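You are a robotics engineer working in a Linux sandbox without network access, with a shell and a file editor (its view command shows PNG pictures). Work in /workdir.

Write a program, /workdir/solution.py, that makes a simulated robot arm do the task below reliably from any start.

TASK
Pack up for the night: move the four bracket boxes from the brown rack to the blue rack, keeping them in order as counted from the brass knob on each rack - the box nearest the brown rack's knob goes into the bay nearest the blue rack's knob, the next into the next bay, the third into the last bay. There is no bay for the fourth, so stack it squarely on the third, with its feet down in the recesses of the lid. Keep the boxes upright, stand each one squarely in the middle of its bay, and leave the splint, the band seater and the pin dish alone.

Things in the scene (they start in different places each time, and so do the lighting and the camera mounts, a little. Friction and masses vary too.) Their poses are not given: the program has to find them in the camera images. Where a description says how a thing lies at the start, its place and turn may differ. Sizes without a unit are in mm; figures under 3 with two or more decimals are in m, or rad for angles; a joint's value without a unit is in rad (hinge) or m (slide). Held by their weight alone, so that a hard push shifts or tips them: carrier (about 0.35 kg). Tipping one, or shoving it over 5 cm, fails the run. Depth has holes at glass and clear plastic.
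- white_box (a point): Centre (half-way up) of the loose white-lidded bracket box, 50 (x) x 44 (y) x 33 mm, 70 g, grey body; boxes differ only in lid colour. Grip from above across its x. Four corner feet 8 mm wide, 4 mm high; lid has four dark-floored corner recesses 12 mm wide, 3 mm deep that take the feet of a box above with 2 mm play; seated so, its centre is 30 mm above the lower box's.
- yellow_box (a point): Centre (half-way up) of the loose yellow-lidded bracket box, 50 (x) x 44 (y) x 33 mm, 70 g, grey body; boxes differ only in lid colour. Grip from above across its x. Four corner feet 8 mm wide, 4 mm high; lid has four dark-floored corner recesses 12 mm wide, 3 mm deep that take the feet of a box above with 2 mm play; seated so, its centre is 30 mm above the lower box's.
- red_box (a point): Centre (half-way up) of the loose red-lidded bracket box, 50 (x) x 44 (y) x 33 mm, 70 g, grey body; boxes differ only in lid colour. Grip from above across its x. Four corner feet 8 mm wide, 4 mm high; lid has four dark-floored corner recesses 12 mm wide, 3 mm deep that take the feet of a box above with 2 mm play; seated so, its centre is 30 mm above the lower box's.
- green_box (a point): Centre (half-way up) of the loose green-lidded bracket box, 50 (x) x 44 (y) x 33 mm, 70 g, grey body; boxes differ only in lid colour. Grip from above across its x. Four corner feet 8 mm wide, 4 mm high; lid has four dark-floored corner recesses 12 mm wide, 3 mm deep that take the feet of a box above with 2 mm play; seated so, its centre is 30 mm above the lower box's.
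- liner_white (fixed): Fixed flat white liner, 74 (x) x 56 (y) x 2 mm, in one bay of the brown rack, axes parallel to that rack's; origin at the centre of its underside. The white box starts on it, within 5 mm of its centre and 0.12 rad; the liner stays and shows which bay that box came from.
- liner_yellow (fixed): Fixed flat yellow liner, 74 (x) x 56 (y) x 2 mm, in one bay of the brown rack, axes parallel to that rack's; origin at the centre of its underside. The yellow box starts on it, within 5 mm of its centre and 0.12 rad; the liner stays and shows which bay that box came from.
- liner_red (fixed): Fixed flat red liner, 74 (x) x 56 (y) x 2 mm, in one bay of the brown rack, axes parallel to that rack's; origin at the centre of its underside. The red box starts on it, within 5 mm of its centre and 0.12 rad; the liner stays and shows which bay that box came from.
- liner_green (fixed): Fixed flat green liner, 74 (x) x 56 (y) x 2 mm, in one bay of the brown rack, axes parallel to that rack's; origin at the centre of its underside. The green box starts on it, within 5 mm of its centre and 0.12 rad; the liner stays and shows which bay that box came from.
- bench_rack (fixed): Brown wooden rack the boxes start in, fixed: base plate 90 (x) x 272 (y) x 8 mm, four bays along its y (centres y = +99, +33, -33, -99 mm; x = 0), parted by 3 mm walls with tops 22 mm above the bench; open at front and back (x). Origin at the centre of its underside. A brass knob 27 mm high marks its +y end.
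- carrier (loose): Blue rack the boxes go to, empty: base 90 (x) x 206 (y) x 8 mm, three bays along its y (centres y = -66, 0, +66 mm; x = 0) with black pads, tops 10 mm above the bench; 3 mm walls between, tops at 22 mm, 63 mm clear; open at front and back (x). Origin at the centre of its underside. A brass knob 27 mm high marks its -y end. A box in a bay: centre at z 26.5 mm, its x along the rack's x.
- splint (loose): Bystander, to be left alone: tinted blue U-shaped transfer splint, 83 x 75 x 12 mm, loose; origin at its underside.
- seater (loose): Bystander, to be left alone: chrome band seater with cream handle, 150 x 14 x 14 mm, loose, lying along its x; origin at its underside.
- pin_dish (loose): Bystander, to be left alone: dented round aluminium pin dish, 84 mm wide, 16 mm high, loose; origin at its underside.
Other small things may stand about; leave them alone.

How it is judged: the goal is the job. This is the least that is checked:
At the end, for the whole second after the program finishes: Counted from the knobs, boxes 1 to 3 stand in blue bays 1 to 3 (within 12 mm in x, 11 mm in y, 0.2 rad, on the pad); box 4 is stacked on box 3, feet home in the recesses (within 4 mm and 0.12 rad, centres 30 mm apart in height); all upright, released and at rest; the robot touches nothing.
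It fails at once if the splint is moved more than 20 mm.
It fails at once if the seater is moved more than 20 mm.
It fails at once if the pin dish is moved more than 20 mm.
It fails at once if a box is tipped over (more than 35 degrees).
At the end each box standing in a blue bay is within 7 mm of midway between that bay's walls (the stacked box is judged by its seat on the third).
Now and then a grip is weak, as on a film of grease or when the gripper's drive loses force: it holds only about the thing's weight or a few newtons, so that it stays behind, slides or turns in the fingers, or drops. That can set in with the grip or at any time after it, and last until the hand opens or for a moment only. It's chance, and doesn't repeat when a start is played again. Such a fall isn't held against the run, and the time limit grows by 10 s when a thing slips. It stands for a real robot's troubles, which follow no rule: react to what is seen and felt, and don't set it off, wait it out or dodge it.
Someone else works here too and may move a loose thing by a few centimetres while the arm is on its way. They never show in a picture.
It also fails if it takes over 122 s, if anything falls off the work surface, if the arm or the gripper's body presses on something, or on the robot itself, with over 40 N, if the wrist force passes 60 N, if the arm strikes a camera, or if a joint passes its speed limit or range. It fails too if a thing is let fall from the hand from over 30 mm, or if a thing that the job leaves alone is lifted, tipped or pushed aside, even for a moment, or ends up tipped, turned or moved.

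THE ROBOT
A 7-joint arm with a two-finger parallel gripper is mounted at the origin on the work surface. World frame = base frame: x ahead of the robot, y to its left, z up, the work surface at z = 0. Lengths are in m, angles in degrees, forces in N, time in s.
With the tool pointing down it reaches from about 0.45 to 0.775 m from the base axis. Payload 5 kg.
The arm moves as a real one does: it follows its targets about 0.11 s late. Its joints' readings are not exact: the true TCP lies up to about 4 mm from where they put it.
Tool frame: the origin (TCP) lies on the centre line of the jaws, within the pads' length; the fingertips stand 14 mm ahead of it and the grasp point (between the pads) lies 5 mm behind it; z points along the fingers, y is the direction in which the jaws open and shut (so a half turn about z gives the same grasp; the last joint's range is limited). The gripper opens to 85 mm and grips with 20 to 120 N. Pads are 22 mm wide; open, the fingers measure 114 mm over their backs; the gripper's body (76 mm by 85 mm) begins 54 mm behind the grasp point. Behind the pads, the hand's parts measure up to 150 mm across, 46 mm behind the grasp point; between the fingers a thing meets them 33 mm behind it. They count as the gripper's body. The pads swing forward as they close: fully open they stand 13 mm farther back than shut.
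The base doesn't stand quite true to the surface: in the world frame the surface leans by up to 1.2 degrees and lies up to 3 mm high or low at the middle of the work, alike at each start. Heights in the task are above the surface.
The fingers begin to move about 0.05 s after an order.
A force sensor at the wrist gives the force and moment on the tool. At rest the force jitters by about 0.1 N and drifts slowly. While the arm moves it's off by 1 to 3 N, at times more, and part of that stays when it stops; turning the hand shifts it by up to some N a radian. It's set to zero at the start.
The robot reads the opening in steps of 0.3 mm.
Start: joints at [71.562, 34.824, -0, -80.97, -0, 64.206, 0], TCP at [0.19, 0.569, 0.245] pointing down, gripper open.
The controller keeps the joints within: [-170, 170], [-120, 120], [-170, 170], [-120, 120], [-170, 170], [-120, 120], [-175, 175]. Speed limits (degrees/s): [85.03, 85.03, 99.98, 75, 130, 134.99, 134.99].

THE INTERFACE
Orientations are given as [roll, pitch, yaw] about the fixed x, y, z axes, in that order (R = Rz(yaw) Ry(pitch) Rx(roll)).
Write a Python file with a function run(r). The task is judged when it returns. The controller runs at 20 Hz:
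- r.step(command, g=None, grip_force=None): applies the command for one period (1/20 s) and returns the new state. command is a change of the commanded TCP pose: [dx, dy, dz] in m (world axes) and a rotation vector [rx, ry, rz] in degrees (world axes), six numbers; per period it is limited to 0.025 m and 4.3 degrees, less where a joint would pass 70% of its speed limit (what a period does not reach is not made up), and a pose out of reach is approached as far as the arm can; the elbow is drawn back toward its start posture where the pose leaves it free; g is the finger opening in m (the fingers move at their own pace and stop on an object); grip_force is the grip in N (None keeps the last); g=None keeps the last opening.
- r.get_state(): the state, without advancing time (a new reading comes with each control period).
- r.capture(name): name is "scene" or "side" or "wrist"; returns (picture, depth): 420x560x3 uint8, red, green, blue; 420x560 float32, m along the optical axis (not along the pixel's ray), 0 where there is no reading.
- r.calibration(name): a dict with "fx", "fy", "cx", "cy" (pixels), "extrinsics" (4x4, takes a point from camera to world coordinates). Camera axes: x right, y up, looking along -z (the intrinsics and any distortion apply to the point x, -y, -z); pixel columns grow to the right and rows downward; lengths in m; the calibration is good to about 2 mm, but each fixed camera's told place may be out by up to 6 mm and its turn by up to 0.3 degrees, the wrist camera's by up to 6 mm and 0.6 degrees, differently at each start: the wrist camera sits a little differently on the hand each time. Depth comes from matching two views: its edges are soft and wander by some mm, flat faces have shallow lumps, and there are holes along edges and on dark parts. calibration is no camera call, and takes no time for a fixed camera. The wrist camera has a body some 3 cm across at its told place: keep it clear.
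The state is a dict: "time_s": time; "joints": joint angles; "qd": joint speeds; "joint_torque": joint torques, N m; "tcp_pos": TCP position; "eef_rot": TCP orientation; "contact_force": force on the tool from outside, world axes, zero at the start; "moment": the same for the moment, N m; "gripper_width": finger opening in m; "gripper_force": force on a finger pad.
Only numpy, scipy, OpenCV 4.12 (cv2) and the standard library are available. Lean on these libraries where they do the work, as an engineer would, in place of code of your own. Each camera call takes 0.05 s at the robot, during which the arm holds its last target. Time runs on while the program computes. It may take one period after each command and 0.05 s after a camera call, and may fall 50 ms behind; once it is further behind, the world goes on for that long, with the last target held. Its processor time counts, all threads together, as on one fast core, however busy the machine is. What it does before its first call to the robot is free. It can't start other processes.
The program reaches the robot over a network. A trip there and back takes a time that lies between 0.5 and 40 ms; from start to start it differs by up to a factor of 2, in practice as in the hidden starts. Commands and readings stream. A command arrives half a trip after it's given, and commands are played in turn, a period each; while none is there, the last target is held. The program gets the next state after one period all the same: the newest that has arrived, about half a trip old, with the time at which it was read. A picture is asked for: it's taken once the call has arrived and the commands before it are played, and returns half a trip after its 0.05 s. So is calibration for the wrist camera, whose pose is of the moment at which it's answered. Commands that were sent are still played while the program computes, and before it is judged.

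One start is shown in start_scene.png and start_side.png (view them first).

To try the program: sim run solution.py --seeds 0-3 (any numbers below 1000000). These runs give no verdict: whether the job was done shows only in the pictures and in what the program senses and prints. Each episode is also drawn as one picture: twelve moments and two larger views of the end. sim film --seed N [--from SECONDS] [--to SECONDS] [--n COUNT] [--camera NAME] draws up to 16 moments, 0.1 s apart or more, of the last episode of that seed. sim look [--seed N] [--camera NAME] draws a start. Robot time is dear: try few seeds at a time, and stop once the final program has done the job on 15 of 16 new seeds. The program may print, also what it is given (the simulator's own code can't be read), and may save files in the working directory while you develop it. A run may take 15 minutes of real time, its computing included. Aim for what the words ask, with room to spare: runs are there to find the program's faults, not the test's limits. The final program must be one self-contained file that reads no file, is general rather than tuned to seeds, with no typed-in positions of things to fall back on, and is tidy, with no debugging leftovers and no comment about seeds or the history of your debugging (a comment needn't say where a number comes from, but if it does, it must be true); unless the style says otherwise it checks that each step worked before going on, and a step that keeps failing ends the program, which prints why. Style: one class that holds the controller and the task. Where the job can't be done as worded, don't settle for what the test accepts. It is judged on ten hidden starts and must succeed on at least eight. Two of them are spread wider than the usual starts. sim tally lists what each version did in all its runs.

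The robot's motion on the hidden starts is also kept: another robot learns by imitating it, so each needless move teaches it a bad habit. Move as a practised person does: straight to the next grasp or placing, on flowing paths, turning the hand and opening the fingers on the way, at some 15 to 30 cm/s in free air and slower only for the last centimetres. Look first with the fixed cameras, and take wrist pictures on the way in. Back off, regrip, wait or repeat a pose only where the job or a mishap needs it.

View /workdir/start_scene.png

View /workdir/start_side.png

```bash
cd /workdir; ls -la; sim --help; sim run --help; sim look --help; sim film --help; nproc; python3 -c "import cv2, scipy, numpy; print(cv2.__version__, scipy.__version__, numpy.__version__)"; python3 -c "import matplotlib"
```

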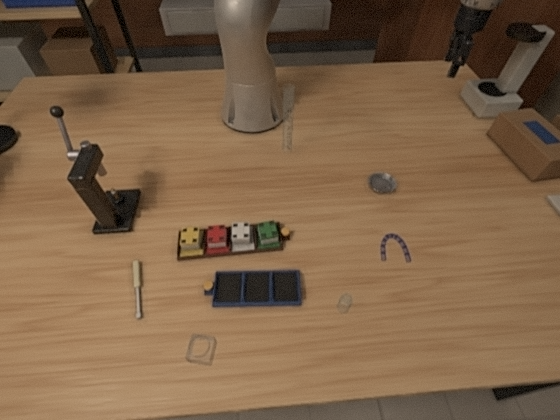

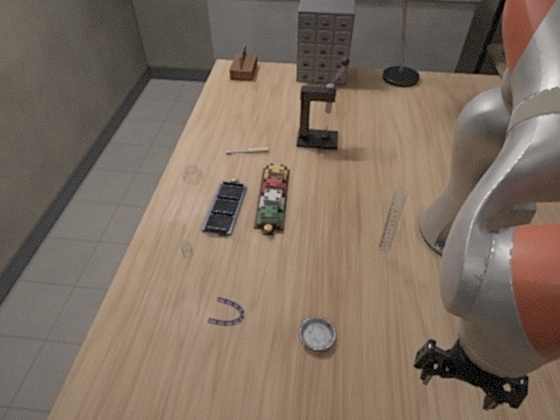

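```text
total 656
drwxr-xr-x  3 agent agent   4096 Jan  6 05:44 .
drwxr-xr-x 23 root  root    4096 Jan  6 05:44 ..
drwxr-xr-x  2 agent agent   4096 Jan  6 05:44 pics
-rw-r--r--  1 agent agent 319328 Jan  1  1970 start_scene.png
-rw-r--r--  1 agent agent 339226 Jan  1  1970 start_side.png
usage: sim [-h] {run,look,film,tally} ...

positional arguments:
  {run,look,film,tally}

options:
  -h, --help            show this help message and exit
usage: sim run [-h] [--seeds SEEDS] [--film] program

positional arguments:
  program

options:
  -h, --help     show this help message and exit
  --seeds SEEDS
  --film
usage: sim look [-h] [--seed SEED] [--camera CAMERA]

options:
  -h, --help       show this help message and exit
  --seed SEED
  --camera CAMERA
usage: sim film [-h] [--seed SEED] [--from START] [--to STOP] [--n N]
                [--camera CAMERA]

options:
  -h, --help       show this help message and exit
  --seed SEED
  --from START
  --to STOP
  --n N
  --camera CAMERA
4
4.12.0 1.16.1 2.3.5
Traceback (most recent call last):
  File "<string>", line 1, in <module>
    import matplotlib
ModuleNotFoundError: No module named 'matplotlib'
```

```bash
cd /workdir; for s in 1 2 3 4 5 6; do sim look --seed $s; done; sim look --seed 1 --camera wrist; ls pics; sim tally
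```

```text
picture: /workdir/pics/look_1.png
picture: /workdir/pics/look_2.png
picture: /workdir/pics/look_3.png
picture: /workdir/pics/look_4.png
picture: /workdir/pics/look_5.png
picture: /workdir/pics/look_6.png
picture: /workdir/pics/look_7.png
look_1.png
look_2.png
look_3.png
look_4.png
look_5.png
look_6.png
look_7.png
no runs yet
```

```bash
cd /workdir; python3 -c "
import cv2,numpy as np
im=[cv2.imread(f'pics/look_{i}.png') for i in range(1,8)]
print([i.shape for i in im])
cv2.imwrite('pics/m.png',np.vstack([np.hstack(im[:3]),np.hstack(im[3:6])]))
"
```

View /workdir/pics/m.png

View /workdir/pics/look_7.png

```text
[(420, 560, 3), (420, 560, 3), (420, 560, 3), (420, 560, 3), (420, 560, 3), (420, 560, 3), (420, 560, 3)]
```

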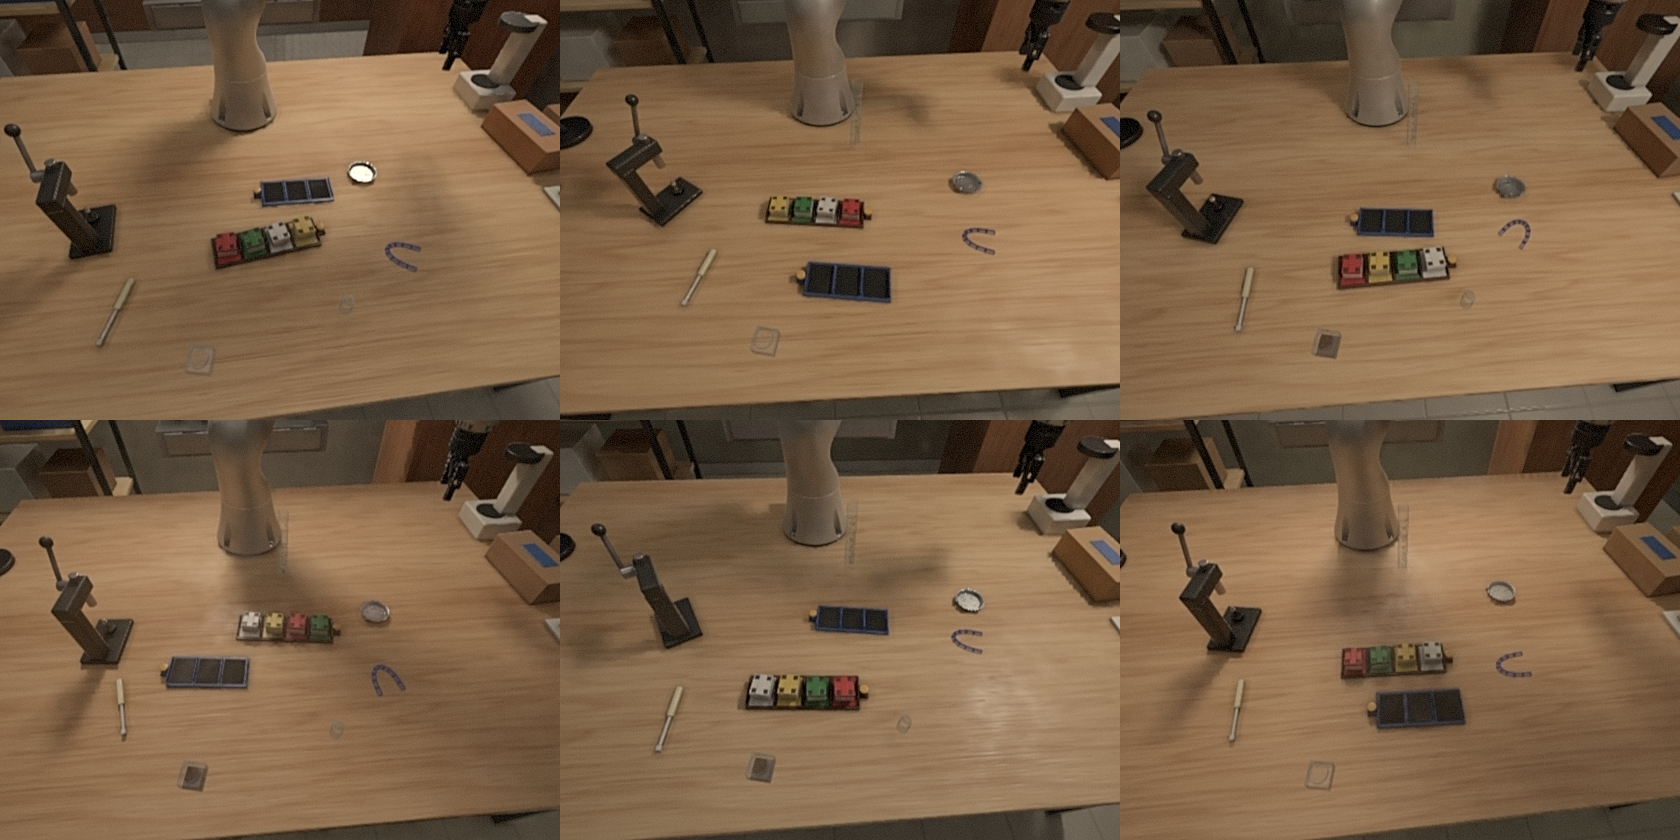

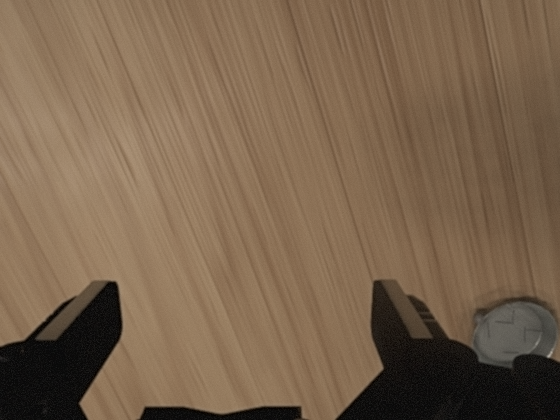

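```bash
cd /workdir; mkdir -p data; cat > probe0.py <<'E'
import numpy as np, pickle, os, time
def run(r):
    d={'state':r.get_state()}
    for c in ('scene','side','wrist'):
        d[c]=(r.capture(c),r.calibration(c))
    n=len([f for f in os.listdir('/workdir/data') if f.startswith('s0_')])
    key='%d'%(int(d['scene'][1]['extrinsics'][0][3]*1e6))
    pickle.dump(d,open('/workdir/data/s0_%s.pkl'%key,'wb'))
    np.set_printoptions(precision=4,suppress=True)
    print(key,d['state'])
    for c in ('scene','side','wrist'): print(c,d[c][1])
    print(r.get_state()['time_s'])
E
sim run probe0.py --seeds 0-1; ls data . pics
```

```text
seed 0: ran (1.55 s)
  peaks (forces smoothed over 0.04 s; joint_speed as a share of its limit): {'wrist_N': 0.02, 'joint_speed': 0.0}
  printed:
    991891 {'time_s': 0.0, 'joints': array([ 71.5607,  34.8234,   0.0033, -80.9697,  -0.    ,  64.2012,
             0.0033]), 'qd': array([-0.0503, -0.035 , -0.0282, -0.0149,  0.0364,  0.0613,  0.0081]), 'joint_torque': array([  0.597 , -58.5995,  -0.1274,  23.7836,  -0.6104,   0.0264,
             0.0288]), 'tcp_pos': array([0.1898, 0.5692, 0.2453]), 'eef_rot': array([-179.9981,   -0.0057,   71.5602]), 'contact_force': array([0., 0., 0.]), 'moment': array([-0.0014, -0.0009, -0.0021]), 'gripper_force': 0.0, 'gripper_width': 0.08552599999999999}
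    scene {'fx': 314.8417763227286, 'fy': 314.8417763227286, 'cx': 276.4445913912736, 'cy': 209.98958367338903, 'extrinsics': array([[ 0.0614, -0.8144,  0.577 ,  0.9919],
           [ 0.9981,  0.0448, -0.043 ,  0.0134],
           [ 0.0092,  0.5785,  0.8156,  0.7325],
           [ 0.    ,  0.    ,  0.    ,  1.    ]])}
    side {'fx': 408.405928751025, 'fy': 408.405928751025, 'cx': 281.8704612607746, 'cy': 215.04194563292612, 'extrinsics': array([[-0.9957,  0.0686, -0.062 ,  0.4449],
           [-0.0925, -0.7219,  0.6858,  0.8199],
           [ 0.0023,  0.6886,  0.7251,  0.8721],
           [ 0.    ,  0.    ,  0.    ,  1.    ]])}
    wrist {'fx': 417.1141389361902, 'fy': 417.1141389361902, 'cx': 278.4242246761237, 'cy': 206.5485368783483, 'extrinsics': array([[ 0.9486,  0.305 ,  0.0846,  0.2181],
           [-0.3165,  0.9141,  0.2535,  0.6315],
           [-0.0001, -0.2672,  0.9636,  0.3743],
           [ 0.    ,  0.    ,  0.    ,  1.    ]])}
    0.2417
seed 1: ran (1.52 s)
  peaks (forces smoothed over 0.04 s; joint_speed as a share of its limit): {'wrist_N': 0.02, 'joint_speed': 0.0}
  printed:
    995545 {'time_s': 0.0, 'joints': array([ 71.5628,  34.8253,   0.0004, -80.9718,   0.0006,  64.2067,
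            -0.0009]), 'qd': array([-0.0434, -0.0175,  0.0619,  0.0259,  0.0424,  0.0255,  0.0216]), 'joint_torque': array([  0.6012, -58.5683,  -0.1124,  23.8208,  -0.5826,   0.0384,
             0.0283]), 'tcp_pos': array([0.1897, 0.5692, 0.2453]), 'eef_rot': array([-179.9993,    0.0038,   71.5637]), 'contact_force': array([0., 0., 0.]), 'moment': array([ 0.002 , -0.0046,  0.0014]), 'gripper_force': 0.0, 'gripper_width': 0.08552599999999999}
    scene {'fx': 314.8417763227286, 'fy': 314.8417763227286, 'cx': 276.4445913912736, 'cy': 209.98958367338903, 'extrinsics': array([[ 0.1207, -0.7936,  0.5964,  0.9955],
           [ 0.9926,  0.0905, -0.0804, -0.0101],
           [ 0.0098,  0.6017,  0.7986,  0.6956],
           [ 0.    ,  0.    ,  0.    ,  1.    ]])}
    side {'fx': 408.405928751025, 'fy': 408.405928751025, 'cx': 281.8704612607746, 'cy': 215.04194563292612, 'extrinsics': array([[-0.998 ,  0.0231, -0.0591,  0.4439],
           [-0.0573, -0.7293,  0.6818,  0.8345],
           [-0.0273,  0.6838,  0.7292,  0.8876],
           [ 0.    ,  0.    ,  0.    ,  1.    ]])}
    wrist {'fx': 417.1141389361902, 'fy': 417.1141389361902, 'cx': 278.4242246761237, 'cy': 206.5485368783483, 'extrinsics': array([[ 0.9486,  0.305 ,  0.0846,  0.2181],
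           [-0.3165,  0.9141,  0.2535,  0.6315],
           [-0.0001, -0.2672,  0.9636,  0.3743],
           [ 0.    ,  0.    ,  0.    ,  1.    ]])}
    0.2167
2 run
.:
data
pics
probe0.py
start_scene.png
start_side.png

data:
s0_991891.pkl
s0_995545.pkl

pics:
look_1.png
look_2.png
look_3.png
look_4.png
look_5.png
look_6.png
look_7.png
m.png
```

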